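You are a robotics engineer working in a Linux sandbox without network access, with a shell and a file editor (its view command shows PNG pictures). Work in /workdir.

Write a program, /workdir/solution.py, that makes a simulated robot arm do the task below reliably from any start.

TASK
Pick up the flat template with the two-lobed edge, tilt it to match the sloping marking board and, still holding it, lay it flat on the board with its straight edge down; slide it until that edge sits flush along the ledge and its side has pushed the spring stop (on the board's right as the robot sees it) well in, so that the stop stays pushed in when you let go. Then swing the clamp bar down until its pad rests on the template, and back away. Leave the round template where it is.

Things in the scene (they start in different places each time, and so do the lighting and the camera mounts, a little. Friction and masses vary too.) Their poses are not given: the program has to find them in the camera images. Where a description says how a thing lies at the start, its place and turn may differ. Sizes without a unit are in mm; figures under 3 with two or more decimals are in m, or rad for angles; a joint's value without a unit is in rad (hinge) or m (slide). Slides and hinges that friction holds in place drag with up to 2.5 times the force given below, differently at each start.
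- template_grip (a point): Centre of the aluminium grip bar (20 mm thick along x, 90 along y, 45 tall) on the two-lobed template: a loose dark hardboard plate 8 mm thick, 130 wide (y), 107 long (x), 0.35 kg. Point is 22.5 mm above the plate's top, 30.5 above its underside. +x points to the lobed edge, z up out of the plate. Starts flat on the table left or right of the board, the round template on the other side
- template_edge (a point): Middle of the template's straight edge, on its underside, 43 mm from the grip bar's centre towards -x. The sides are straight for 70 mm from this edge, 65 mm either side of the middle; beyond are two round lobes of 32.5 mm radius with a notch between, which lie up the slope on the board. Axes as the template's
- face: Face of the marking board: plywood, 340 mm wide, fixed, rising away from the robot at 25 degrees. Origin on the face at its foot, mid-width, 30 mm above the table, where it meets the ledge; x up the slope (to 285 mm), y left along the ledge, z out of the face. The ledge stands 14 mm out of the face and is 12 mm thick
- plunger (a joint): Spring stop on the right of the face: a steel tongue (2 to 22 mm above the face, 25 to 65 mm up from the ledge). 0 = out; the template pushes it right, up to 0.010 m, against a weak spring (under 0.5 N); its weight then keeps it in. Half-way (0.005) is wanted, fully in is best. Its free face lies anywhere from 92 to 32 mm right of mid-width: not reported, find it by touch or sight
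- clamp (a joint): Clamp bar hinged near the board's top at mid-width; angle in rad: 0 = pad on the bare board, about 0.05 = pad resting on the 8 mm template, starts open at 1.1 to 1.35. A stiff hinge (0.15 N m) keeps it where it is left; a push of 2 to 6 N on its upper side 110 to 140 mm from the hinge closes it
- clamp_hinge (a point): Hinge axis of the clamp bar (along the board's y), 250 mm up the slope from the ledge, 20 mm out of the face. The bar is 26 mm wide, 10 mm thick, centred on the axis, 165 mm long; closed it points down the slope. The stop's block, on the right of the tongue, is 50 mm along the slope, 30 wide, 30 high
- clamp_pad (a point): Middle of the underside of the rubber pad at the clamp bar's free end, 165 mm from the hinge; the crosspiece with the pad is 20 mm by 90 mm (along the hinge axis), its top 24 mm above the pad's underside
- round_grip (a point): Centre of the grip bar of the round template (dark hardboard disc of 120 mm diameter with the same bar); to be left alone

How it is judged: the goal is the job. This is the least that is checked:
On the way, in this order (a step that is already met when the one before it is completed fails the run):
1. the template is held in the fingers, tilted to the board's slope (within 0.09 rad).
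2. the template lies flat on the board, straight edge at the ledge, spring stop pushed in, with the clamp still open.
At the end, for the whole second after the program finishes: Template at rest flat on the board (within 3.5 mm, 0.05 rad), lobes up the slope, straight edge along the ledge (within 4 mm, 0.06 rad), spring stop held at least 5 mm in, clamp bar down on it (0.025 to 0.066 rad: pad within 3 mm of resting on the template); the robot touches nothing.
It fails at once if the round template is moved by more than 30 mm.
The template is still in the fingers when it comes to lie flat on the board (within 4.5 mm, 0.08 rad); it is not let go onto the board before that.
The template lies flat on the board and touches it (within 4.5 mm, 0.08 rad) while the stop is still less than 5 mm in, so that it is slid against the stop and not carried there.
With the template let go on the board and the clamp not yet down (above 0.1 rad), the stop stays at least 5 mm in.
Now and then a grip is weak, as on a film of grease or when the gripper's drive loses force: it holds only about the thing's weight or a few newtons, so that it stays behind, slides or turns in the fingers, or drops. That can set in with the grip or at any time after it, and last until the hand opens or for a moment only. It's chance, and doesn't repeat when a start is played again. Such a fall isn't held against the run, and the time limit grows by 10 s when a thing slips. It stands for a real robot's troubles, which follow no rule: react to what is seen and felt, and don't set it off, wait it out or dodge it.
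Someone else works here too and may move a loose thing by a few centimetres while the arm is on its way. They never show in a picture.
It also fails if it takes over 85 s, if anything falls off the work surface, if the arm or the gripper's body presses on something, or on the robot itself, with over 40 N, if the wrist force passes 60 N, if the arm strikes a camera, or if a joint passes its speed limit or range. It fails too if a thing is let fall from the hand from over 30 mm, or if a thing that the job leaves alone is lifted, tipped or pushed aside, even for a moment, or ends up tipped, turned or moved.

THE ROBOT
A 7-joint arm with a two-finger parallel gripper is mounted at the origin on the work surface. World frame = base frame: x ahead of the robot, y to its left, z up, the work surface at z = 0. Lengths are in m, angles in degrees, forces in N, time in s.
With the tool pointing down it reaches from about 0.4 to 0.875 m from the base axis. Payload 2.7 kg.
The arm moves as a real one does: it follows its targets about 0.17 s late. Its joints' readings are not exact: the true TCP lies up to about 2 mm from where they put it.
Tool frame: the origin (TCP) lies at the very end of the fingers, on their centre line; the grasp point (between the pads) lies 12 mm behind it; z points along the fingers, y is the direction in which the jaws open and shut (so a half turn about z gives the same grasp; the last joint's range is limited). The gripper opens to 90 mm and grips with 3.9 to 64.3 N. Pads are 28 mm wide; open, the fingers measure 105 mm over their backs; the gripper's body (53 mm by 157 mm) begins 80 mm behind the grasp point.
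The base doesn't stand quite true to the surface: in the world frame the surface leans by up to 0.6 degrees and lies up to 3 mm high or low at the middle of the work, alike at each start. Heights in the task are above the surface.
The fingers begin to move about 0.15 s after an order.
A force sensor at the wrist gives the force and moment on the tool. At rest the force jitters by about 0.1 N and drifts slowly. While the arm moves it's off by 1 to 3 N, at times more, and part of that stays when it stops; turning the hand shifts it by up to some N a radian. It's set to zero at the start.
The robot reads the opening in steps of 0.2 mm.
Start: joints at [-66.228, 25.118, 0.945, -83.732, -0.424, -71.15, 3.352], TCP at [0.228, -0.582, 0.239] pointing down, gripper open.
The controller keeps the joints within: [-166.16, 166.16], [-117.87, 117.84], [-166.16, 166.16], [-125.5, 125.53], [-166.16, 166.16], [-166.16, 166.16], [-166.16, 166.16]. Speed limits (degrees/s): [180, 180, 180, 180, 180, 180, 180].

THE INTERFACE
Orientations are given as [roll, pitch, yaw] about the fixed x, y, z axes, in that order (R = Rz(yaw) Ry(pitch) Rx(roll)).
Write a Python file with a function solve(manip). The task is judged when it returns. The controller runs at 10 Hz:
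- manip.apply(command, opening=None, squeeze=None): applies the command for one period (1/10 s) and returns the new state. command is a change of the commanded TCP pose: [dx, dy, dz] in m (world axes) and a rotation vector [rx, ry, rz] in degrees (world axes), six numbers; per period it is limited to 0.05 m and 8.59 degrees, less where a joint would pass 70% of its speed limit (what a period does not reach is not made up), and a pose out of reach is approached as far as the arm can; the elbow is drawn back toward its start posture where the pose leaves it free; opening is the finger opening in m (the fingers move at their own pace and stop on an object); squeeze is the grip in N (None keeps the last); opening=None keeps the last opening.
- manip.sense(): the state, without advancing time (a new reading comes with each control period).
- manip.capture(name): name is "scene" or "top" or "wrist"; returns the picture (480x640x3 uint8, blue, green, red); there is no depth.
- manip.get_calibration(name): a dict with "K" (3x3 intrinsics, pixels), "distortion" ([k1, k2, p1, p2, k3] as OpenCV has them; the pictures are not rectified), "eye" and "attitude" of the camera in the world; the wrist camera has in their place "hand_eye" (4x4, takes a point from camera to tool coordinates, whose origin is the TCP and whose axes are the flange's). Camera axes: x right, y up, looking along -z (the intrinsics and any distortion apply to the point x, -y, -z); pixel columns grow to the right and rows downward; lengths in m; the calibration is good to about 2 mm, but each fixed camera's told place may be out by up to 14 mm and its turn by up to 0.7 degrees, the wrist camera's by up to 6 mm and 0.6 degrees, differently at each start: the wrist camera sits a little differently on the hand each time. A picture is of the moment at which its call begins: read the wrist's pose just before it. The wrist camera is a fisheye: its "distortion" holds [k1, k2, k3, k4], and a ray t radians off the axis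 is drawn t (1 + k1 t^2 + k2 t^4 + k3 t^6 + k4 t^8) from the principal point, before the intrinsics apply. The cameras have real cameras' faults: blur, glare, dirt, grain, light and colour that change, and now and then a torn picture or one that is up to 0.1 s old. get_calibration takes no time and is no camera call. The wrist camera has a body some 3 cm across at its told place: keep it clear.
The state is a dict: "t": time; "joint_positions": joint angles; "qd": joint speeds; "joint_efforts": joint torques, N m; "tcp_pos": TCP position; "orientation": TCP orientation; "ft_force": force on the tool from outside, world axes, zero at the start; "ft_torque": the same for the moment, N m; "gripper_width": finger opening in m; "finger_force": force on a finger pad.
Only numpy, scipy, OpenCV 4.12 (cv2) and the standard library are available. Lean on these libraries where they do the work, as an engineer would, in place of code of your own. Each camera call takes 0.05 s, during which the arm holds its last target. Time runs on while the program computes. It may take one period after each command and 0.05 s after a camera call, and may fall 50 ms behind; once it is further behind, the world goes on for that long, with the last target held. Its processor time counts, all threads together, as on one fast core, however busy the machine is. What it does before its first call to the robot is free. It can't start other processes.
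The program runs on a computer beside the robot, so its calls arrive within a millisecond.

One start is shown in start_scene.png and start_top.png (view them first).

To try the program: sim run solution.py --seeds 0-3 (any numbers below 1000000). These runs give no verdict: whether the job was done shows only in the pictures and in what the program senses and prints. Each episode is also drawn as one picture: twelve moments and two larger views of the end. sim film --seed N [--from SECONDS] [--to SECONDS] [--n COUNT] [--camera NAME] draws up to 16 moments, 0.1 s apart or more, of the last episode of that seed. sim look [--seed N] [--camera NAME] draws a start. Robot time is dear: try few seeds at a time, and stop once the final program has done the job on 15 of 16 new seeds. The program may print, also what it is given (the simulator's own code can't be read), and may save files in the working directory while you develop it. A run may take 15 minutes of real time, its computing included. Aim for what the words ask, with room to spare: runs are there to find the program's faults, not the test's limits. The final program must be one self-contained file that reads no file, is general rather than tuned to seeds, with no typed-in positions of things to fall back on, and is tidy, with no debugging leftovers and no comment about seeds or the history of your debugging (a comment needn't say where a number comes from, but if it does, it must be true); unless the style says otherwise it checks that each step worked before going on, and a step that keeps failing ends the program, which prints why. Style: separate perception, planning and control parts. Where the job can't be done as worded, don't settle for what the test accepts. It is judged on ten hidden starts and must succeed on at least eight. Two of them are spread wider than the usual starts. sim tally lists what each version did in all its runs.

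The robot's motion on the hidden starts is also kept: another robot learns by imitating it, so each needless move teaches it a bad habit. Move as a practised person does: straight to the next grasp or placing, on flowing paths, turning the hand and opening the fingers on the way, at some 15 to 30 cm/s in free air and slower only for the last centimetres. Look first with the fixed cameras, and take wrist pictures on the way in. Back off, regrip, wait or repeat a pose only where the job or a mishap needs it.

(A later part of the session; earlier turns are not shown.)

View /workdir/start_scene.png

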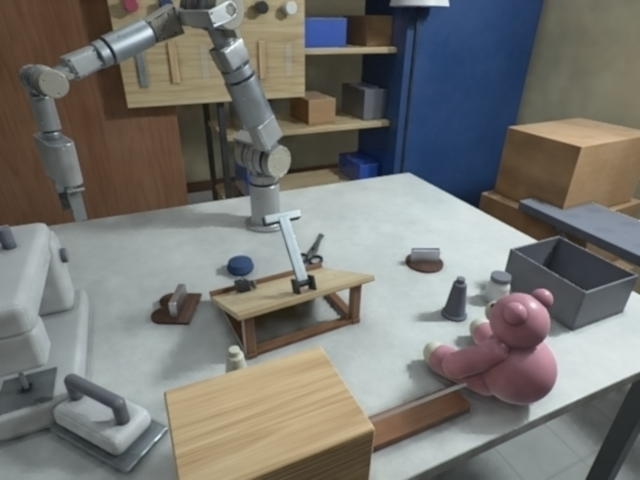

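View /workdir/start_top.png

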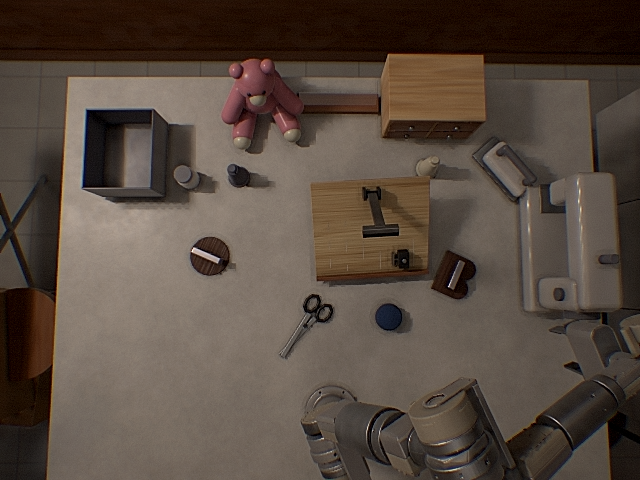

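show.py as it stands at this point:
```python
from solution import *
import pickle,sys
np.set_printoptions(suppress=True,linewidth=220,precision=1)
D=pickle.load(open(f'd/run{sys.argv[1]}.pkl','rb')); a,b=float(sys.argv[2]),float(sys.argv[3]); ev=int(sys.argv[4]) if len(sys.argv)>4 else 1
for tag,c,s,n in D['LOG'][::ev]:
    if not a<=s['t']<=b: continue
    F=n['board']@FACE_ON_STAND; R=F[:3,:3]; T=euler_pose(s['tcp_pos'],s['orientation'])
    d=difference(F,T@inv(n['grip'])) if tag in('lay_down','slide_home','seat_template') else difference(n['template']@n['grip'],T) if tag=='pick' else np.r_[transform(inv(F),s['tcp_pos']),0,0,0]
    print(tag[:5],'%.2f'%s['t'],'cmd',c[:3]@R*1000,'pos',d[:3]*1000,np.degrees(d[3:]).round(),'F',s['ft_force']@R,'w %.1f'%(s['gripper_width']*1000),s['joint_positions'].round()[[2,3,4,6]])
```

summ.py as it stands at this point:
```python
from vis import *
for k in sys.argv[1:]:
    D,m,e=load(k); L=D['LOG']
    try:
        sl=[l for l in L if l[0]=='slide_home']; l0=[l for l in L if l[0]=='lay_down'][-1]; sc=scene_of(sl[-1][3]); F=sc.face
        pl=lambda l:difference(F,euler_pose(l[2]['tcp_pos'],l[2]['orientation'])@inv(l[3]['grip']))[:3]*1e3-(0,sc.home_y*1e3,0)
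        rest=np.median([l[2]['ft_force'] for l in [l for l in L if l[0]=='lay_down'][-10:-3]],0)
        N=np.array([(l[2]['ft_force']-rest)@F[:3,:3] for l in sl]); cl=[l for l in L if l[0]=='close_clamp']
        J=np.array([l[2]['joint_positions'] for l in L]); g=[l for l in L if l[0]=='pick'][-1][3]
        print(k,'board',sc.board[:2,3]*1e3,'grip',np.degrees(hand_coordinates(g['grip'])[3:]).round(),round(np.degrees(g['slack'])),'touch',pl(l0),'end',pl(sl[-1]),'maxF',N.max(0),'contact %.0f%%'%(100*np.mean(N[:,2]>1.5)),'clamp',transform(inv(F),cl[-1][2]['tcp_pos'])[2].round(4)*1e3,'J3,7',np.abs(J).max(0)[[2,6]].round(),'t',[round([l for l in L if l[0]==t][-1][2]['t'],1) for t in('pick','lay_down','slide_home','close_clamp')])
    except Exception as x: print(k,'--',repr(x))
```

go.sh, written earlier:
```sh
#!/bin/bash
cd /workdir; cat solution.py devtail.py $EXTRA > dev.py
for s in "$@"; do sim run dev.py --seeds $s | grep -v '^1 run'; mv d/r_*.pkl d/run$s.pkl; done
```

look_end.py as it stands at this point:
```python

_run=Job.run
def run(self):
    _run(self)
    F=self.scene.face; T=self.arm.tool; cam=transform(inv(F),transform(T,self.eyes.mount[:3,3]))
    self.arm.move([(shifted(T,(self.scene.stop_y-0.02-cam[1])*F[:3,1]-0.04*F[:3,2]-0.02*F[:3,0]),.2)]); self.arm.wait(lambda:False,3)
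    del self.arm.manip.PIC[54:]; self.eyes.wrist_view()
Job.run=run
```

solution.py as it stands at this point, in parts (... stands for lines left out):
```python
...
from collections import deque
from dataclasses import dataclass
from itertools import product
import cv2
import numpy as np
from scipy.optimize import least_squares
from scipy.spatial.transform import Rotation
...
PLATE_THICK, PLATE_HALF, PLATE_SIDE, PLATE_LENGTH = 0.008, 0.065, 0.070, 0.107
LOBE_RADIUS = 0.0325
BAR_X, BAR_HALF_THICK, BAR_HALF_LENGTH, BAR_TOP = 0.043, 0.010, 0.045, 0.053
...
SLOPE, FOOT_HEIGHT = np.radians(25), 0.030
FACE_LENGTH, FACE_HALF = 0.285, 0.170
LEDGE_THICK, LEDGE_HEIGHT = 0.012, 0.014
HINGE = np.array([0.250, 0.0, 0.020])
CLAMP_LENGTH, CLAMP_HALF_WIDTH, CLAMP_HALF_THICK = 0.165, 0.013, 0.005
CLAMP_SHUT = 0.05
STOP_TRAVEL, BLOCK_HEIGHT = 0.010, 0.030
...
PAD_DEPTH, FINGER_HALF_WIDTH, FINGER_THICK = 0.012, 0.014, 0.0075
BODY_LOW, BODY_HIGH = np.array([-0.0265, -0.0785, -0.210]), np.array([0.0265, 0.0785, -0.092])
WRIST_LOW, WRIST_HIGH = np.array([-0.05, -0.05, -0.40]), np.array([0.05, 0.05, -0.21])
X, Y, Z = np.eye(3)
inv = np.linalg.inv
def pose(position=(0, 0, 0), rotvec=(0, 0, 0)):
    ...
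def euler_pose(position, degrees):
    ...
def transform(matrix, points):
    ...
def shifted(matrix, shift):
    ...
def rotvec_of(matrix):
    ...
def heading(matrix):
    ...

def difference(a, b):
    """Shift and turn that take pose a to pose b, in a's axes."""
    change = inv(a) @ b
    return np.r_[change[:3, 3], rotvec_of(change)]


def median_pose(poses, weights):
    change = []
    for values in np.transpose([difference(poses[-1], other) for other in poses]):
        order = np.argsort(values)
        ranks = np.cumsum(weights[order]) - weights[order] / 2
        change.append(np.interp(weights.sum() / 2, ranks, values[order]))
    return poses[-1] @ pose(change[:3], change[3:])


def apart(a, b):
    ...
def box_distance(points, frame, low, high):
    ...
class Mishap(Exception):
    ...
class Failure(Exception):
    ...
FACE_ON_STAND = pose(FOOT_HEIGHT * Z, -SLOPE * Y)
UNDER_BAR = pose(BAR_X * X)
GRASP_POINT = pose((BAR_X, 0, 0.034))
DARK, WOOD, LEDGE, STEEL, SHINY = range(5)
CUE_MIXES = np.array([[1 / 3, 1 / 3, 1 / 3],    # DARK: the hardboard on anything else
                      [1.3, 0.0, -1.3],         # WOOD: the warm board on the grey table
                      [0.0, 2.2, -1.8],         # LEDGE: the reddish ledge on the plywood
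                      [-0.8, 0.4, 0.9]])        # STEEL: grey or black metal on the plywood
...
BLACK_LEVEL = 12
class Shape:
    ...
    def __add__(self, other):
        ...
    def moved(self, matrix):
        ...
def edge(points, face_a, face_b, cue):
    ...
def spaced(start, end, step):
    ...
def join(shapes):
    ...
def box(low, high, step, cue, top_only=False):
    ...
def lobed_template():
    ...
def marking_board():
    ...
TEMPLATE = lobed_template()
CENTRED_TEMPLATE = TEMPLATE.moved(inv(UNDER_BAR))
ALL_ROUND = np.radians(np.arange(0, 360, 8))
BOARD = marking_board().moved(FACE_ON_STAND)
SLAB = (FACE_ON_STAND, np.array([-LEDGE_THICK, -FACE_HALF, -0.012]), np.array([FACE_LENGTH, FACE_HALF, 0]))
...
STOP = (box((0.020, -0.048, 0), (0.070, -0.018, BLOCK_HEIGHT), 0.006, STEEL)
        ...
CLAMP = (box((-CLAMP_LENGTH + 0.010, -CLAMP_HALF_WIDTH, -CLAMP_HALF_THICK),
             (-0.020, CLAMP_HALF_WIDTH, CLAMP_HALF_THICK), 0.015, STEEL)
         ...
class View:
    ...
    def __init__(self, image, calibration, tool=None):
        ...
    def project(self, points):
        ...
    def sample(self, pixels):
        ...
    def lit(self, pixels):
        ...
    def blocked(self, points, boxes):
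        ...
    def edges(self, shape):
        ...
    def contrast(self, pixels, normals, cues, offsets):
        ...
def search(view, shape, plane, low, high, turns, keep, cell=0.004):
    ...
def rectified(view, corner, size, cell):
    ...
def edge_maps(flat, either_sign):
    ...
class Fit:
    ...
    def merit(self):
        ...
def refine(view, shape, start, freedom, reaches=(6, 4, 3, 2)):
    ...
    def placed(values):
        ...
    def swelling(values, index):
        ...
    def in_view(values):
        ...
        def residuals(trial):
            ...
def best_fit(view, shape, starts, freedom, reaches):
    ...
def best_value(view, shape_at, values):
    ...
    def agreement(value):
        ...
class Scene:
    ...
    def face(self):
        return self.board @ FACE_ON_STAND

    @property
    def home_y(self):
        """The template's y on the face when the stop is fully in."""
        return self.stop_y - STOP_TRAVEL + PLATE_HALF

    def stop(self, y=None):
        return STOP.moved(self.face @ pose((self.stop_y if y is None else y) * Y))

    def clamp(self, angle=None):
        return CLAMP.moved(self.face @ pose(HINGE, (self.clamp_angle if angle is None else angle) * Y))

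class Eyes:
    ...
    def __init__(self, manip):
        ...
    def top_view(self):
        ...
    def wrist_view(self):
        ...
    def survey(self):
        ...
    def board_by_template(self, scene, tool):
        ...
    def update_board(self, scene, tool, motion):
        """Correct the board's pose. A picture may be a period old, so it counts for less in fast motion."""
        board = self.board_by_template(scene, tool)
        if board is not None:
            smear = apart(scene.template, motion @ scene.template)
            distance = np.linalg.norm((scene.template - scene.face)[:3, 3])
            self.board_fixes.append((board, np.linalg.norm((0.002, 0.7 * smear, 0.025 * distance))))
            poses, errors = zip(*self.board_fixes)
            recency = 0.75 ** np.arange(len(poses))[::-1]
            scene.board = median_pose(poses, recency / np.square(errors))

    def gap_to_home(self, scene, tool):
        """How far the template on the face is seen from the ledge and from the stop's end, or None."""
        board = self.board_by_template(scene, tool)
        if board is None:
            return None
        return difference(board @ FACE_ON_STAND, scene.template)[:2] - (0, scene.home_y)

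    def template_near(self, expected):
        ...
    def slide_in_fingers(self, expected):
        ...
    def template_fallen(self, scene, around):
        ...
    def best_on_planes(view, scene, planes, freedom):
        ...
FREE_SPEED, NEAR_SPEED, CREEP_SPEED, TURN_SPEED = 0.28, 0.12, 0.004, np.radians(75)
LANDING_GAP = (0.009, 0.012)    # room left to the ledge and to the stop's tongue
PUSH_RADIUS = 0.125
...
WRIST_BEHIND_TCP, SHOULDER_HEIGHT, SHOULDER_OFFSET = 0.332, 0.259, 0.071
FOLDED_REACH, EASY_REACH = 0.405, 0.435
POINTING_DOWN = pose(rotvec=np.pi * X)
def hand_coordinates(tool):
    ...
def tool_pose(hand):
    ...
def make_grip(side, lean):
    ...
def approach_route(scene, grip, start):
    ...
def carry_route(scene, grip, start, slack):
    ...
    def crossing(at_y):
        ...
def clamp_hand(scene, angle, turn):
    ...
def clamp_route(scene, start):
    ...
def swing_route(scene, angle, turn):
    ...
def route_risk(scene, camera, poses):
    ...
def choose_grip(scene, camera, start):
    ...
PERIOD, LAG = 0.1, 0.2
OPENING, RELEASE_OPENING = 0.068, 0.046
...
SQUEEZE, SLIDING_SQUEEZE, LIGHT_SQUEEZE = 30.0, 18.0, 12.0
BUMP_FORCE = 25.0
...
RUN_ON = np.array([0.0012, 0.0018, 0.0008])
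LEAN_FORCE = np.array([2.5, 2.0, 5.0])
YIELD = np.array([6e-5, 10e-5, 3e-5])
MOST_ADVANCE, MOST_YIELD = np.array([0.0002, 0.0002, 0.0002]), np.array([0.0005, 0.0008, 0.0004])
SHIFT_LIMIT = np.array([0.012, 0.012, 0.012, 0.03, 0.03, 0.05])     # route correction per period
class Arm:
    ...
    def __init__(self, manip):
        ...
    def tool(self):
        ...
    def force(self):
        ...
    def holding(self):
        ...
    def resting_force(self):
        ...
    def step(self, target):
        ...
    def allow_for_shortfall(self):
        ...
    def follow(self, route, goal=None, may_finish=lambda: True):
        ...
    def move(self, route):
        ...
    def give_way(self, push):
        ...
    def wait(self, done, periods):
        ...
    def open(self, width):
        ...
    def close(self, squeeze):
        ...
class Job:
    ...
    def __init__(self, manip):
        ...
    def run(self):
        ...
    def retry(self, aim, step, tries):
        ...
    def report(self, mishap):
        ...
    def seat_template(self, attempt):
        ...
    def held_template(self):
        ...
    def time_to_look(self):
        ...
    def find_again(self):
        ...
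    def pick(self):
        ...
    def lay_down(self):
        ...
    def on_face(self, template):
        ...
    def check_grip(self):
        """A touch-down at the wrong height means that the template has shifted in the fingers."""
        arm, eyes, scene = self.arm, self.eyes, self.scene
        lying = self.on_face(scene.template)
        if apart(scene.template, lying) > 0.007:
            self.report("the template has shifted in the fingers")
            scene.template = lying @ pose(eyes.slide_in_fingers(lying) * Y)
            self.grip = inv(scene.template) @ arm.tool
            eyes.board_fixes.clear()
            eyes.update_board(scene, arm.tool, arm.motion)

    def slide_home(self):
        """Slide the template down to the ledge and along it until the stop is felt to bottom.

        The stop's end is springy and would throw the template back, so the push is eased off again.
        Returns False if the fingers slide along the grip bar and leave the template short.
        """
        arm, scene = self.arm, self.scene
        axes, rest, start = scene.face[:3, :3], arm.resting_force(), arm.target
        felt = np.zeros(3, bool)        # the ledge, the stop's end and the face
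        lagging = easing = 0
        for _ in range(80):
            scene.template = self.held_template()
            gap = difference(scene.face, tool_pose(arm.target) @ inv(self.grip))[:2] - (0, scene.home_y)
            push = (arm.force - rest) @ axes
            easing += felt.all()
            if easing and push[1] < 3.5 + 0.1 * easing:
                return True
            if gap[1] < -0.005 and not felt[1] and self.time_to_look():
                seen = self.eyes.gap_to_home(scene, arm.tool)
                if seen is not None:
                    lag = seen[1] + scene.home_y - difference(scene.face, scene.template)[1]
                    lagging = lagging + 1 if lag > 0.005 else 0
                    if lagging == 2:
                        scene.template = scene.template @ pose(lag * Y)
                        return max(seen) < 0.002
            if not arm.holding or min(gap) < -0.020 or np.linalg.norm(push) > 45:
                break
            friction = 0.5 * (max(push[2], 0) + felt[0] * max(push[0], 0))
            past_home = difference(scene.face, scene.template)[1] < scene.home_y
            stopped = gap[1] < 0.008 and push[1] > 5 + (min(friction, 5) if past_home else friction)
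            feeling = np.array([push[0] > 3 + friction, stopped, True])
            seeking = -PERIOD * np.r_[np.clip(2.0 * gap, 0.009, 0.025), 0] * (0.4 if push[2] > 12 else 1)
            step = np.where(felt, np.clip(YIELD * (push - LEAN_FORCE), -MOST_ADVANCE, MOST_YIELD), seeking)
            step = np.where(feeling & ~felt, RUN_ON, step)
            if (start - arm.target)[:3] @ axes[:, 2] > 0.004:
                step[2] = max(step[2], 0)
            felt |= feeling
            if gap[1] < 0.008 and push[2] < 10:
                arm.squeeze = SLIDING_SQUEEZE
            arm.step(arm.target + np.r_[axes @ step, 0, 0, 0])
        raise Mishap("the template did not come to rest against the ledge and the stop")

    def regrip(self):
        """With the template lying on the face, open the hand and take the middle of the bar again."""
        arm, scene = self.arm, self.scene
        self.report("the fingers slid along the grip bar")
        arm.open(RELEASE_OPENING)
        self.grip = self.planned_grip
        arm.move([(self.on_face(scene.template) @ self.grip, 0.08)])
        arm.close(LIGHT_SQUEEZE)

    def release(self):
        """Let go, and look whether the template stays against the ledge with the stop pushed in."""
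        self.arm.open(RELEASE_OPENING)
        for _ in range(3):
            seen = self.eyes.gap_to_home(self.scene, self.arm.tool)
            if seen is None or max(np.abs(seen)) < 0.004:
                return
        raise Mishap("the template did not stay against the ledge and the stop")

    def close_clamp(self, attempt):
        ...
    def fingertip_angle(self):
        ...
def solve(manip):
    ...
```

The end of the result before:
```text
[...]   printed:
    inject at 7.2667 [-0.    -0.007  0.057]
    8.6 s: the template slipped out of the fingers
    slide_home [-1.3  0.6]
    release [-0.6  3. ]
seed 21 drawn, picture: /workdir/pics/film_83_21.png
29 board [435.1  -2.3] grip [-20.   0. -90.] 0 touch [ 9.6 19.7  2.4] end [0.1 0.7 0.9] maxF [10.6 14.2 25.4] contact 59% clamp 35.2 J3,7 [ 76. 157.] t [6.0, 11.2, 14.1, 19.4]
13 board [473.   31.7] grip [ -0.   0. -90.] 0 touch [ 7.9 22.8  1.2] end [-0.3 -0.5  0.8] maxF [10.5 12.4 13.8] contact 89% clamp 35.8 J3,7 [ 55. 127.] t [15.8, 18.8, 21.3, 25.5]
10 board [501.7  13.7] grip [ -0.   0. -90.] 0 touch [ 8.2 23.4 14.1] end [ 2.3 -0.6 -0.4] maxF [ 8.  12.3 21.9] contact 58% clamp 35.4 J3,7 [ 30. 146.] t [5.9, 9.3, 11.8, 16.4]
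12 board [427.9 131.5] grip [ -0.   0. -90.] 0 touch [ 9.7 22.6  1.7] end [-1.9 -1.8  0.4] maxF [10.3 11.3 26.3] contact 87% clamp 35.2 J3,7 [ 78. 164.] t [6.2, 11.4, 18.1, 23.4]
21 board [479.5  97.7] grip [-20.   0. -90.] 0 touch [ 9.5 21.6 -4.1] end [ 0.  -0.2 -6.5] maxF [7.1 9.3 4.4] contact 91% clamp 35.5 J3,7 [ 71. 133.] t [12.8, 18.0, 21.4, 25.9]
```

```bash
cd /workdir && sed -i 's/self.eyes.mount\[:3,3\]/self.eyes.wrist_lens/' look_end.py; cat tongue.py; python3 show.py 29 12 14.6 | cut -c1-100; python3 show.py 13 11.8 13.1 | cut -c1-100;  EXTRA=look_end.py ./go.sh 29 31 32 33; python3 summ.py 29 31 32 33;  python3 tongue.py 29 31 32 33
```

View /workdir/d/a.png

```text
from vis import *
out=[]
def panel(k,D,m,e,p,lab):
    m.p=p; v=e.wrist_view(); sc=scene_of(D['LOG'][-1][3]); F=sc.face@pose(sc.stop_y*Y)
    def rect(z,F):
        g=np.indices((320,480)).reshape(2,-1).T; pts=np.c_[0.1-g[:,1]*.00025,-0.06+g[:,0]*.00025,np.full(len(g),z)]
        return cv2.remap((255*(p[3]/255)**.55).astype(np.uint8),v.project(transform(F,pts)).reshape(320,480,2).astype(np.float32),None,cv2.INTER_CUBIC)
    a=rect(.034,F)[...,0].astype(np.float32); r=cv2.GaussianBlur(a,(0,0),12)-cv2.GaussianBlur(a,(0,0),26); r=r[60:150,170:270]; i,j=np.unravel_index(r.argmax(),r.shape)
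    dy=-.06+(i+60)*.00025+.033; im=rect(.022,F@pose(dy*Y))
    for y,c in((0,(0,0,255)),(-.005,(0,255,255)),(-.01,(0,255,0))): r=int((y+.06)/.00025); cv2.line(im,(0,r),(130,r),c,1); cv2.line(im,(310,r),(480,r),c,1)
    cv2.putText(im,f"{k} {lab} {dy*1e3:.0f}",(5,20),0,.6,(0,255,255),2); out.append(im)
for k in sys.argv[1:]:
    D,m,e=load(k.rstrip('o'))
    panel(k,D,m,e,[p for p in D['PIC'] if p[0]=='lay_down'][-1] if k[-1]=='o' else D['PIC'][-1],'')
tile(out)
slide 12.02 cmd [-1.2 -2.5  0.1] pos [  9.  -20.    0.6] [ 0. -0.  0.] F [ 2.5 -0.6  1.8] w 20.0 [ -
slide 12.12 cmd [-1.  -2.3 -0. ] pos [  7.6 -22.2   1. ] [ 0. -0.  0.] F [ 1.3 -2.1 -2.3] w 20.0 [ -
slide 12.22 cmd [-0.9 -1.8 -0.2] pos [  6.2 -25.    1.1] [ 0. -0.  0.] F [ 1.5 -2.4 -1.7] w 20.0 [ -
slide 12.32 cmd [-0.9 -1.5 -0.2] pos [  5.3 -27.2   1.1] [ 0. -0.  0.] F [ 1. -2. -2.] w 19.9 [ -60.
slide 12.42 cmd [-0.9 -1.2 -0.2] pos [  4.4 -28.9   0.9] [ 0. -0.  0.] F [ 1.2 -2.2 -1.7] w 19.9 [ -
slide 12.52 cmd [-0.9 -0.9 -0.2] pos [  3.5 -30.3   0.8] [ 0. -0.  0.] F [ 1.3 -1.4 -1. ] w 19.9 [ -
slide 12.62 cmd [-0.9 -0.9 -0.1] pos [  2.9 -31.5   0.7] [ 0. -0.  0.] F [ 1.9 -1.4  0.2] w 19.9 [ -
slide 12.72 cmd [-0.9 -0.9 -0.1] pos [  0.5 -33.3   1. ] [ 0. -0.  0.] F [ 1.3 -1.9 -2.2] w 19.9 [ -
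slide 12.82 cmd [-0.9 -0.9 -0.2] pos [  0.1 -35.2   1.4] [ 0. -0.  0.] F [ 6.8  1.3 -2.2] w 19.9 [ -
slide 12.92 cmd [ 1.2 -0.9 -0.2] pos [  0.1 -36.1   1.2] [ 0. -0.  0.] F [10.3  5.8 -0. ] w 19.9 [ -
slide 13.02 cmd [ 0.4 -0.9 -0.1] pos [  0.1 -36.5   1.1] [ 0. -0.  0.] F [12.   7.3  0.6] w 19.9 [ -
slide 13.12 cmd [ 0.5 -0.9 -0.1] pos [  0.1 -36.8   0.9] [ 0. -0.  0.] F [11.8  8.9  0.8] w 19.9 [ -
slide 13.22 cmd [ 0.5  1.8 -0.1] pos [  0.1 -37.2   0.8] [ 0. -0.  0.] F [10.9 10.9  2.3] w 19.9 [ -
slide 13.32 cmd [ 0.4  0.8 -0. ] pos [  0.1 -37.1   0.8] [ 0. -0.  0.] F [10.7  8.7  2.8] w 19.9 [ -
slide 13.42 cmd [ 0.4  0.8 -0. ] pos [  0.1 -37.1   0.8] [ 0. -0.  0.] F [ 9.6 10.7  6. ] w 19.9 [ -
slide 13.52 cmd [0.3 0.8 0.1] pos [  0.  -37.1   0.8] [ 0. -0. -0.] F [ 8.3 11.7  8.2] w 19.9 [ -63.
slide 13.62 cmd [0.3 0.8 0.1] pos [  0.1 -37.1   0.8] [ 0. -0. -0.] F [8.3 8.1 2.2] w 19.9 [ -63. -1
slide 13.72 cmd [ 0.3  0.8 -0. ] pos [  0.  -37.    0.9] [ 0. -0. -0.] F [ 8.2  5.3 -1.5] w 19.9 [ -
slide 13.82 cmd [ 0.3  0.6 -0.1] pos [  0.  -36.7   0.9] [ 0. -0. -0.] F [ 7.9  4.1 -2.7] w 19.9 [ -
slide 13.92 cmd [ 0.2  0.5 -0.2] pos [  0.  -36.5   0.9] [-0. -0. -0.] F [ 7.6  3.1 -3.1] w 19.9 [ -
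slide 14.02 cmd [ 0.2  0.4 -0.2] pos [  0.1 -36.3   0.9] [-0. -0. -0.] F [ 7.4  2.5 -2.7] w 19.9 [ -
slide 14.12 cmd [ 0.2  0.3 -0.2] pos [  0.1 -36.3   0.9] [-0. -0. -0.] F [ 6.8  1.9 -1.2] w 19.9 [ -
relea 14.22 cmd [0. 0. 0.] pos [ 43.  -40.6  23.6] [0. 0. 0.] F [6.4 2.  0.7] w 19.9 [ -64. -125.   
relea 14.32 cmd [0. 0. 0.] pos [ 42.5 -40.8  23.7] [0. 0. 0.] F [ 2.3 -2.6  0.7] w 22.5 [ -64. -125.
relea 14.42 cmd [0. 0. 0.] pos [ 42.4 -41.   23.9] [0. 0. 0.] F [ 2.1 -2.7  0.7] w 32.9 [ -64. -125.
close 14.57 cmd [-0.2 -0.2  3.7] pos [ 42.2 -39.9  24. ] [0. 0. 0.] F [ 2.  -2.5  0.2] w 45.1 [ -64.
slide 11.86 cmd [-0.9 -0.9  0. ] pos [ 0.5 19.5 -6.6] [-2. -0. -3.] F [4.9 6.4 5.6] w 19.9 [ -35. -1
slide 11.96 cmd [ 1.2 -0.9  0. ] pos [ 0.4 18.3 -6.5] [-2. -0. -3.] F [7.3 6.5 4.5] w 19.9 [ -35. -1
slide 12.06 cmd [ 0.4 -0.9 -0. ] pos [ 0.3 17.2 -6.5] [-2. -1. -3.] F [8.4 6.4 3.5] w 19.9 [ -35. -1
slide 12.16 cmd [ 0.5 -0.9 -0. ] pos [ 0.2 17.1 -6.5] [-2. -0. -3.] F [7.2 4.2 1. ] w 19.9 [ -35. -1
slide 12.26 cmd [ 0.4 -0.9 -0.1] pos [ 0.  16.8 -6.4] [-2. -0. -3.] F [6.7 5.3 0.4] w 19.9 [ -35. -1
slide 12.41 cmd [ 0.4 -0.9 -0.1] pos [-0.  15.1 -6.4] [-2. -0. -3.] F [6.4 7.  2.8] w 19.9 [ -35. -1
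slide 12.51 cmd [ 0.3 -0.9 -0.1] pos [-0.  14.3 -6.4] [-2. -0. -3.] F [6.2 9.8 3.5] w 19.9 [ -35. -1
slide 12.61 cmd [ 0.3 -0.9 -0. ] pos [-0.1 13.4 -6.4] [-2. -0. -3.] F [ 5.6 13.2  4.3] w 19.9 [ -35.
relea 12.76 cmd [0. 0. 0.] pos [42.3  3.4 30. ] [0. 0. 0.] F [ 4.  18.  25.9] w 19.9 [ -35. -125.   
relea 12.86 cmd [0. 0. 0.] pos [41.8  2.1 29.9] [0. 0. 0.] F [ 1.4  3.2 -0.1] w 22.5 [ -35. -125.   
relea 12.96 cmd [0. 0. 0.] pos [41.7  0.4 29.8] [0. 0. 0.] F [-0.5  1.5 -0.5] w 32.9 [ -35. -125.   
seed 29: ran (22.49 s, 0.29 s of it while the program computed)
  peaks (forces smoothed over 0.04 s; joint_speed as a share of its limit): {'wrist_N': 24.22, 'joint_speed': 0.69}
  printed:
    release [-0.7  3.9]
seed 29 drawn, picture: /workdir/pics/film_84_29.png
seed 31: ran (25.35 s, 0.3 s of it while the program computed)
  peaks (forces smoothed over 0.04 s; joint_speed as a share of its limit): {'wrist_N': 16.92, 'joint_speed': 0.59}; upsets: ['template was moved 18 mm at 3.5 s']
  printed:
    slide_home [-1.4 -0.5]
    release [-0.9  2.4]
seed 31 drawn, picture: /workdir/pics/film_85_31.png
seed 32: ran (22.01 s, 0.31 s of it while the program computed)
  peaks (forces smoothed over 0.04 s; joint_speed as a share of its limit): {'wrist_N': 23.98, 'joint_speed': 0.37}
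  printed:
    slide_home [-1.4 -0. ]
    release [-1.   1.7]
seed 32 drawn, picture: /workdir/pics/film_86_32.png
seed 33: ran (22.11 s, 0.31 s of it while the program computed)
  peaks (forces smoothed over 0.04 s; joint_speed as a share of its limit): {'wrist_N': 24.66, 'joint_speed': 0.44}; upsets: ['template was moved 18 mm at 3.8 s']
  printed:
    slide_home [ 0.8 -2.9]
    release [ 2.3 -0.5]
seed 33 drawn, picture: /workdir/pics/film_87_33.png
29 board [435.5  -1.8] grip [-20.   0. -90.] 0 touch [ 9.8 21.4  3. ] end [0.1 0.5 2.1] maxF [ 9.5 13.5 26.2] contact 55% clamp 35.2 J3,7 [ 75. 157.] t [5.9, 11.0, 14.1, 19.3]
31 board [466.2 -35. ] grip [-0. -0. 90.] 0 touch [10.1 22.   1.8] end [-0.5  0.2  1.8] maxF [15.  14.6 10.7] contact 81% clamp 35.5 J3,7 [ 51. 147.] t [5.8, 12.6, 16.2, 21.6]
32 board [432.6  10.4] grip [ -0.   0. -90.] 10 touch [ 9.2 21.5  0.2] end [-2.2 -0.7 -0.1] maxF [14.5 11.5 27.4] contact 78% clamp 36.1 J3,7 [84. 92.] t [4.3, 11.1, 13.8, 19.0]
33 board [480.  -77.2] grip [ -0.   0. -90.] 0 touch [ 9.9 22.1  1.4] end [ 0.7 -2.6  4.5] maxF [11.  11.8 27.2] contact 38% clamp 35.2 J3,7 [ 37. 135.] t [6.2, 11.4, 14.3, 19.1]
```

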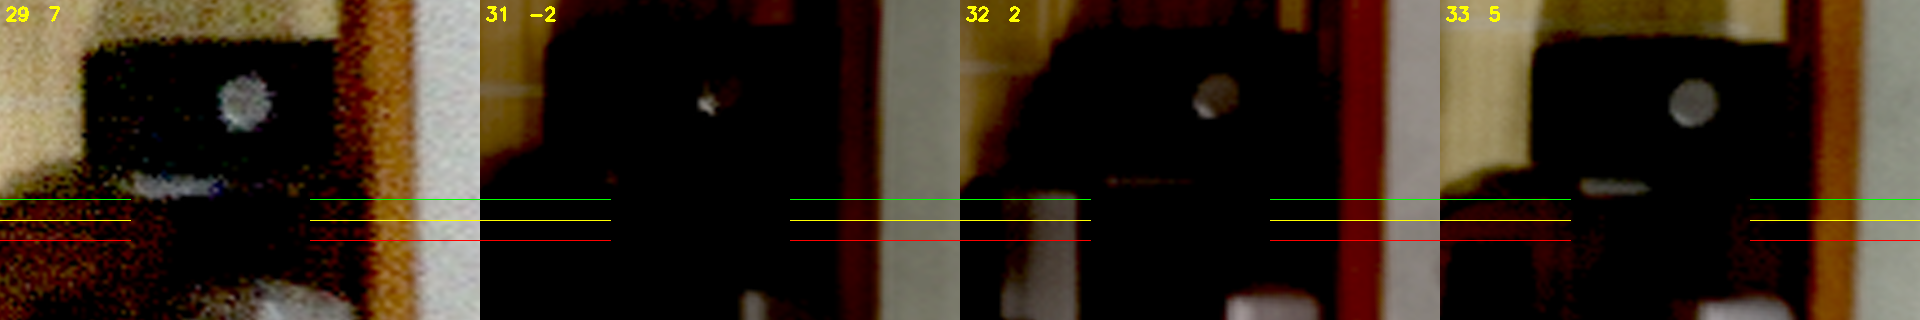

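```bash
cd /workdir && python3 - <<'E'
s=open('solution.py').read()
def rep(a,b):
    global s
    assert s.count(a)==1,(s.count(a),a)
    s=s.replace(a,b)
def between(a,b,new):
    global s
    i=s.index(a); j=s.index(b,i); s=s[:i]+new+s[j:]
between("def median_pose","def apart",'''def weighted_median(values, weights):
    order = np.argsort(values)
    return np.interp(weights.sum() / 2, np.cumsum(weights[order]) - weights[order] / 2, values[order])


''')
between("            poses, errors = zip(*self.board_fixes)","    def gap_to_home",'''            poses, errors = (np.array(column) for column in zip(*self.board_fixes))
            weights = 0.75 ** np.arange(len(poses))[::-1] / errors ** 2
            x, y = (weighted_median(poses[:, axis, 3], weights) for axis in (0, 1))
            scene.board = pose((x, y, 0), np.median([heading(fix) for fix in poses]) * Z)

''')
rep("            eyes.board_fixes.clear()\n","")
rep("max(np.abs(seen)) < 0.004:","max(np.abs(seen)) < 0.006:")
between("    def slide_home","    def regrip",'''    def slide_home(self):
        """Slide the template down to the ledge and along it until the stop is felt to bottom.

        The stop's end is springy and would throw the template back, so the push is eased off again.
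        Returns False if the fingers slide along the grip bar and leave the template short.
        """
        arm, scene = self.arm, self.scene
        axes, rest, start = scene.face[:3, :3], arm.resting_force(), arm.target
        felt = np.zeros(3, bool)        # the ledge, the stop's end and the face
        lags, easing = deque([0, 0], maxlen=2), 0
        for _ in range(80):
            scene.template = self.held_template()
            to_go = scene.gap(scene.template)[1]
            gap = scene.gap(tool_pose(arm.target) @ inv(self.grip))
            push = (arm.force - rest) @ axes
            easing += felt.all()
            if easing and push[1] < 3.5 + 0.1 * easing:
                return True
            if not arm.holding or min(gap) < -0.020 or np.linalg.norm(push) > 45:
                break
            if gap[1] < -0.005 and not felt[1] and self.time_to_look():
                seen = self.eyes.gap_to_home(scene, arm.tool)
                lags.append(0 if seen is None else seen[1] - to_go)
                if min(lags) > 0.005:
                    if seen[1] > 0.002:
                        scene.template = scene.template @ pose(lags[-1] * Y)
                        return False
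                    self.grip = pose(-lags[-1] * Y) @ self.grip
                    felt[1] = True
            friction = 0.5 * (max(push[2], 0) + felt[0] * max(push[0], 0))
            at_stop = gap[1] < 0.008 and push[1] > 5 + (min(friction, 5) if to_go < 0 else friction)
            feeling = np.array([push[0] > 3 + friction, at_stop, True])
            seeking = -PERIOD * np.r_[np.clip(2.0 * gap, 0.009, 0.025), 0] * (0.4 if push[2] > 12 else 1)
            step = np.where(felt, np.clip(YIELD * (push - LEAN_FORCE), -MOST_ADVANCE, MOST_YIELD), seeking)
            step = np.where(feeling & ~felt, RUN_ON, step)
            if (start - arm.target)[:3] @ axes[:, 2] > 0.004:
                step[2] = max(step[2], 0)
            felt |= feeling
            if gap[1] < 0.008 and push[2] < 10:
                arm.squeeze = SLIDING_SQUEEZE
            arm.step(arm.target + np.r_[axes @ step, 0, 0, 0])
        raise Mishap("the template did not come to rest against the ledge and the stop")

''')
rep('''    def stop(self, y=None):''','''    def gap(self, template, board=None):
        """How far a template on the face is from the ledge, and from having the stop fully in."""
        face = self.face if board is None else board @ FACE_ON_STAND
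        return difference(face, template)[:2] - (0, self.home_y)

    def stop(self, y=None):''')
rep('''        if board is None:
            return None
        return difference(board @ FACE_ON_STAND, scene.template)[:2] - (0, scene.home_y)
''','''        return None if board is None else scene.gap(scene.template, board)
''')
open('solution.py','w').write(s)
E
python3 -m pyflakes solution.py 2>/dev/null; awk 'length>120' solution.py; python3 - <<'E'
import re
s=open('/workdir/solution.py').read()
for n in set(re.findall(r'\b[A-Za-z_][A-Za-z_0-9]*\b',s)):
    if len(re.findall(r'\b'+n+r'\b',s))==1 and (n.isupper() or 'def '+n in s or 'self.'+n in s): print(n,end=' ')
E
sed -n '/^class Eyes/,/^# Planning/p;/^class Job/,$p' solution.py
```

```text
home K BORDER_REPLICATE solve INTER_AREA give INTER_LINEAR make marking slid too __add__ N resting check class Eyes:
    """Finds and follows the things with the top camera, and guides the grasp with the wrist camera."""

    def __init__(self, manip):
        self.manip = manip
        self.calibration = {name: manip.get_calibration(name) for name in ("top", "wrist")}
        self.wrist_lens = self.calibration["wrist"]["hand_eye"][:3, 3]
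        self.surveyed_board = None              # where the top camera's told pose puts it
        self.board_fixes = deque(maxlen=20)     # pose, and by how much it may be out

    def top_view(self):
        return View(self.manip.capture("top"), self.calibration["top"])

    def wrist_view(self):
        state = self.manip.sense()
        tool = euler_pose(state["tcp_pos"], state["orientation"])
        view = View(self.manip.capture("wrist"), self.calibration["wrist"], tool)
        view.hiding = [(tool, BODY_LOW, BODY_HIGH)]
        for side in (-1, 1):
            middle = side * (state["gripper_width"] / 2 + 0.010)
            view.hiding.append((tool @ pose(middle * Y), np.array([-FINGER_HALF_WIDTH, -0.010, BODY_HIGH[2]]),
                                np.array([FINGER_HALF_WIDTH, 0.010, 0])))
        return view

    def survey(self):
        for _ in range(4):
            view = self.top_view()
            starts = search(view, BOARD, np.eye(4), (0.30, -0.35), (0.75, 0.35),
                            np.radians(np.arange(-36, 37, 3)), 3, 0.005)
            board = best_fit(view, BOARD, starts, (0.02, 0.02, 0.003, 0, 0, 0.1), (6, 4, 3, 2))
            view.hiding = [(board.pose @ SLAB[0], *SLAB[1:])]
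            starts = search(view, TEMPLATE, np.eye(4), (0.20, -0.65), (0.90, 0.65), ALL_ROUND, 6)
            template = best_fit(view, TEMPLATE, starts, (0.02, 0.02, 0, 0, 0, 0.2), (3, 2, 2))
            if board.support > 0.7 and template.support > 0.8 and template.count > 40:
                scene = Scene(board.pose, template.pose)
                scene.stop_y = best_value(view, scene.stop, np.arange(-0.098, -0.026, 0.001))
                scene.clamp_angle = best_value(view, scene.clamp, np.arange(1.04, 1.42, 0.02))
                # The board stands on the table: any height in its fit is an error in the camera's place.
                scene.board = self.surveyed_board = shifted(board.pose, -board.pose[2, 3] * Z)
                self.board_fixes.append((scene.board, 0.012))
                return scene
        raise Failure("the top camera does not show the board and the two-lobed template")

    def board_by_template(self, scene, tool):
        """The board's pose, from where the top camera shows the template beside it, or None.

        The camera's own error shifts both alike, and the arm knows where the template is.
        """
        view = self.top_view()
        view.hiding = [(tool, BODY_LOW, BODY_HIGH), (tool, WRIST_LOW, WRIST_HIGH)] + scene.clamp().boxes
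        centre = pose(transform(scene.template, BAR_X * X))
        shape = TEMPLATE.moved(inv(centre) @ scene.template)
        expected = shifted(centre, (self.surveyed_board - scene.board)[:3, 3])
        starts = [expected] + search(view, shape, expected, (-0.04, -0.04), (0.04, 0.04), np.zeros(1), 1)
        fit = best_fit(view, shape, starts, (0.01, 0.01, 0, 0, 0, 0.02), (3, 2, 2))
        if fit.support < 0.75 or fit.count < 25:
            return None
        return shifted(self.surveyed_board, (centre - fit.pose)[:3, 3]) @ pose(rotvec=-heading(fit.pose) * Z)

    def update_board(self, scene, tool, motion):
        """Correct the board's pose. A picture may be a period old, so it counts for less in fast motion."""
        board = self.board_by_template(scene, tool)
        if board is not None:
            smear = apart(scene.template, motion @ scene.template)
            distance = np.linalg.norm((scene.template - scene.face)[:3, 3])
            self.board_fixes.append((board, np.linalg.norm((0.002, 0.7 * smear, 0.025 * distance))))
            poses, errors = (np.array(column) for column in zip(*self.board_fixes))
            weights = 0.75 ** np.arange(len(poses))[::-1] / errors ** 2
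            x, y = (weighted_median(poses[:, axis, 3], weights) for axis in (0, 1))
            scene.board = pose((x, y, 0), np.median([heading(fix) for fix in poses]) * Z)

    def gap_to_home(self, scene, tool):
        """How far the template on the face is seen from the ledge and from the stop's end, or None."""
        board = self.board_by_template(scene, tool)
        return None if board is None else scene.gap(scene.template, board)

    def template_near(self, expected):
        """The resting template, within a few centimetres of where it is expected, or None."""
        view = self.wrist_view()
        starts = search(view, CENTRED_TEMPLATE, expected @ UNDER_BAR, (-0.08, -0.08), (0.08, 0.08),
                        np.radians(np.arange(-40, 41, 8)), 2)
        fit = best_fit(view, CENTRED_TEMPLATE, starts, (0.02, 0.02, 0, 0, 0, 0.2), (6, 4, 3, 2))
        return fit.pose @ inv(UNDER_BAR) if fit.support > 0.65 and fit.count >= 40 else None

    def slide_in_fingers(self, expected):
        """How far along its grip bar the template lies from where the hand should have it."""
        starts = [expected @ pose(along * Y) for along in np.linspace(-0.028, 0.028, 5)]
        fit = best_fit(self.wrist_view(), TEMPLATE, starts, (0.004, 0.01, 0, 0, 0, 0), (8, 5, 3, 2))
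        return difference(expected, fit.pose)[1] if fit.support > 0.6 else 0.0

    def template_fallen(self, scene, around):
        """The template near a point after a mishap: flat on the table or the face, or else askew."""
        level = [pose((*around[:2], 0)), scene.face @ pose(transform(inv(scene.face), around) * (1, 1, 0))]
        askew = [pose((*around[:2], 0.04), 0.45 * np.array([np.cos(turn), np.sin(turn), 0]))
                 for turn in np.arange(8) * np.pi / 4]
        flat, loose = (0.02, 0.02, 0, 0, 0, 0.2), (0.02, 0.02, 0.02, 0.2, 0.2, 0.2)
        wrist = self.wrist_view()
        lying = self.best_on_planes(wrist, scene, level, flat)
        if lying.support < 0.8 and box_distance(around[None], scene.face, *SLAB[1:])[0] < 0.10:
            tipped = self.best_on_planes(wrist, scene, level + askew, loose)
            if tipped.support > max(lying.support + 0.12, 0.65):
                return tipped.pose
        if lying.support > 0.65:
            return lying.pose
        lying = self.best_on_planes(self.top_view(), scene, level, flat)
        return lying.pose if lying.support > 0.85 else None

    @staticmethod
    def best_on_planes(view, scene, planes, freedom):
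        hand = view.hiding
        view.hiding = hand + [(scene.face, *SLAB[1:])] + scene.clamp().boxes + scene.stop().boxes
        best = Fit(scene.template, 0.0, 0)
        for plane in planes:
            for start in search(view, CENTRED_TEMPLATE, plane, (-0.17, -0.17), (0.17, 0.17), ALL_ROUND, 3):
                fit = refine(view, CENTRED_TEMPLATE, start, freedom, (8, 5, 3, 2))
                if fit.count >= 45 and fit.merit > best.merit:
                    best = Fit(fit.pose @ inv(UNDER_BAR), fit.support, fit.count)
        view.hiding = hand
        return best


# ---------------------------------------------------------------------------
# Planning
class Job:
    """The steps of the task, each with its check."""

    def __init__(self, manip):
        self.arm, self.eyes = Arm(manip), Eyes(manip)
        self.scene = self.eyes.survey()
        self.planned_grip = self.grip = None    # tool pose in the template's frame
        self.slack = 0.0
        self.last_look = -np.inf

    def run(self):
        self.retry("seat the template", self.seat_template, 5)
        self.retry("close the clamp", self.close_clamp, 2)
        self.arm.move([(shifted(self.arm.tool, 0.10 * self.scene.face[:3, 2]), 0.22)])

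    def retry(self, aim, step, tries):
        for attempt in range(tries):
            try:
                return step(attempt)
            except Mishap as mishap:
                self.report(mishap)
        raise Failure(f"could not {aim} in {tries} tries")

    def report(self, mishap):
        print(f"{self.arm.state['t']:.1f} s: {mishap}")

    def seat_template(self, attempt):
        if not self.arm.holding:
            if attempt:
                self.find_again()
            self.pick()
        self.lay_down()
        self.check_grip()
        if not self.slide_home():
            self.regrip()
            if not self.slide_home():
                raise Mishap("the fingers keep sliding along the grip bar")
        self.release()

    def held_template(self):
        return self.arm.tool @ inv(self.grip)

    def time_to_look(self):
        due = self.arm.state["t"] - self.last_look > 0.3
        if due:
            self.last_look = self.arm.state["t"]
        return due

    def find_again(self):
        """Open the hand and rise until the template is in view."""
        arm, scene = self.arm, self.scene
        arm.opening = OPENING
        around = transform(scene.template, BAR_X * X)
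        for rise in (0.055, 0.06, 0.06):
            arm.move([(shifted(arm.tool, rise * scene.face[:3, 2]), 0.2)])
            arm.wait(lambda: False, 2)
            found = self.eyes.template_fallen(scene, around)
            if found is not None:
                scene.template = found
                return
        raise Failure("the template is not to be seen lying with its grip bar up")

    def pick(self):
        """Go to the grip bar, following it with the wrist camera, and close the fingers on it."""
        arm, eyes, scene = self.arm, self.eyes, self.scene
        self.planned_grip, self.slack = choose_grip(scene, eyes.wrist_lens, arm.tool)
        self.grip = self.planned_grip
        arm.opening = OPENING
        sightings, sure, waited = deque(maxlen=2), False, 0
        route = approach_route(scene, self.grip, arm.tool)
        for legs_left in arm.follow(route, lambda: scene.template @ self.grip, lambda: sure):
            distance = np.linalg.norm(difference(scene.template @ self.grip, arm.tool)[:3])
            if distance < 0.24 and (distance > 0.06 or not sure) and self.time_to_look():
                seen = eyes.template_near(scene.template)
                if seen is not None:
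                    sure = any(apart(seen, earlier) < 0.008 for earlier in sightings)
                    sightings.append(seen)
                    scene.template = seen
            waited += legs_left <= 1 and not sure
            if waited > 20:
                raise Mishap("the wrist camera does not show the template where it was")
        arm.close(SQUEEZE)

    def lay_down(self):
        """Carry the template to the board, tilting it on the way, and lower it until it touches."""
        arm, eyes, scene = self.arm, self.eyes, self.scene
        route = carry_route(scene, self.grip, self.held_template(), self.slack)
        end = inv(scene.board) @ route[-1][0] @ inv(self.grip)
        for legs_left in arm.follow(route, lambda: scene.board @ end @ self.grip):
            if not arm.holding:
                raise Mishap("the template slipped out of the fingers")
            scene.template = self.held_template()
            if legs_left <= 1:
                arm.squeeze = LIGHT_SQUEEZE
                if (arm.force - arm.resting_force()) @ scene.face[:3, 2] > (6 if legs_left else 2.5):
                    return
            _, y, height = difference(scene.face, scene.template)[:3]
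            if abs(y) < FACE_HALF + 0.10 and (height > 0.006 or legs_left > 2) and self.time_to_look():
                eyes.update_board(scene, arm.tool, arm.motion)
        raise Mishap("the template did not touch the board")

    def on_face(self, template):
        """A template's pose brought down flat onto the face."""
        x, y, *_, turn = difference(self.scene.face, template)
        return self.scene.face @ pose((x, y, 0), turn * Z)

    def check_grip(self):
        """A touch-down at the wrong height means that the template has shifted in the fingers."""
        arm, eyes, scene = self.arm, self.eyes, self.scene
        lying = self.on_face(scene.template)
        if apart(scene.template, lying) > 0.007:
            self.report("the template has shifted in the fingers")
            scene.template = lying @ pose(eyes.slide_in_fingers(lying) * Y)
            self.grip = inv(scene.template) @ arm.tool
            eyes.update_board(scene, arm.tool, arm.motion)

    def slide_home(self):
        """Slide the template down to the ledge and along it until the stop is felt to bottom.

        The stop's end is springy and would throw the template back, so the push is eased off again.
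        Returns False if the fingers slide along the grip bar and leave the template short.
        """
        arm, scene = self.arm, self.scene
        axes, rest, start = scene.face[:3, :3], arm.resting_force(), arm.target
        felt = np.zeros(3, bool)        # the ledge, the stop's end and the face
        lags, easing = deque([0, 0], maxlen=2), 0
        for _ in range(80):
            scene.template = self.held_template()
            to_go = scene.gap(scene.template)[1]
            gap = scene.gap(tool_pose(arm.target) @ inv(self.grip))
            push = (arm.force - rest) @ axes
            easing += felt.all()
            if easing and push[1] < 3.5 + 0.1 * easing:
                return True
            if not arm.holding or min(gap) < -0.020 or np.linalg.norm(push) > 45:
                break
            if gap[1] < -0.005 and not felt[1] and self.time_to_look():
                seen = self.eyes.gap_to_home(scene, arm.tool)
                lags.append(0 if seen is None else seen[1] - to_go)
                if min(lags) > 0.005:
                    if seen[1] > 0.002:
                        scene.template = scene.template @ pose(lags[-1] * Y)
                        return False
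                    self.grip = pose(-lags[-1] * Y) @ self.grip
                    felt[1] = True
            friction = 0.5 * (max(push[2], 0) + felt[0] * max(push[0], 0))
            at_stop = gap[1] < 0.008 and push[1] > 5 + (min(friction, 5) if to_go < 0 else friction)
            feeling = np.array([push[0] > 3 + friction, at_stop, True])
            seeking = -PERIOD * np.r_[np.clip(2.0 * gap, 0.009, 0.025), 0] * (0.4 if push[2] > 12 else 1)
            step = np.where(felt, np.clip(YIELD * (push - LEAN_FORCE), -MOST_ADVANCE, MOST_YIELD), seeking)
            step = np.where(feeling & ~felt, RUN_ON, step)
            if (start - arm.target)[:3] @ axes[:, 2] > 0.004:
                step[2] = max(step[2], 0)
            felt |= feeling
            if gap[1] < 0.008 and push[2] < 10:
                arm.squeeze = SLIDING_SQUEEZE
            arm.step(arm.target + np.r_[axes @ step, 0, 0, 0])
        raise Mishap("the template did not come to rest against the ledge and the stop")

    def regrip(self):
        """With the template lying on the face, open the hand and take the middle of the bar again."""
        arm, scene = self.arm, self.scene
        self.report("the fingers slid along the grip bar")
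        arm.open(RELEASE_OPENING)
        self.grip = self.planned_grip
        arm.move([(self.on_face(scene.template) @ self.grip, 0.08)])
        arm.close(LIGHT_SQUEEZE)

    def release(self):
        """Let go, and look whether the template stays against the ledge with the stop pushed in."""
        self.arm.open(RELEASE_OPENING)
        for _ in range(3):
            seen = self.eyes.gap_to_home(self.scene, self.arm.tool)
            if seen is None or max(np.abs(seen)) < 0.006:
                return
        raise Mishap("the template did not stay against the ledge and the stop")

    def close_clamp(self, attempt):
        """Push the clamp bar round until its pad is felt to land on the template."""
        arm, scene = self.arm, self.scene
        if attempt:
            route = swing_route(scene, max(self.fingertip_angle(), CLAMP_SHUT), arm.target[5])
        else:
            route = clamp_route(scene, arm.tool)
        for legs_left in arm.follow(route):
            if legs_left < len(route) - 2:
                arm.opening, arm.squeeze = 0, LIGHT_SQUEEZE
            if legs_left == 0 and (arm.force - arm.resting_force()) @ scene.face[:3, 2] > 4:
                if abs(self.fingertip_angle() - CLAMP_SHUT) < 0.07:
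                    return
                raise Mishap("the clamp bar stopped short of the template")
        raise Mishap("the clamp's pad was not felt to land")

    def fingertip_angle(self):
        """The angle of a clamp bar that touches the fingertips."""
        x, _, z = transform(inv(self.scene.face), self.arm.tool[:3, 3]) - HINGE
        return np.arctan2(z, -x) - (CLAMP_HALF_THICK + FINGER_THICK * np.sin(SLOPE)) / PUSH_RADIUS


def solve(manip):
    try:
        Job(manip).run()
    except (Failure, Mishap) as failure:
        print(f"Stopped: {failure}")
```

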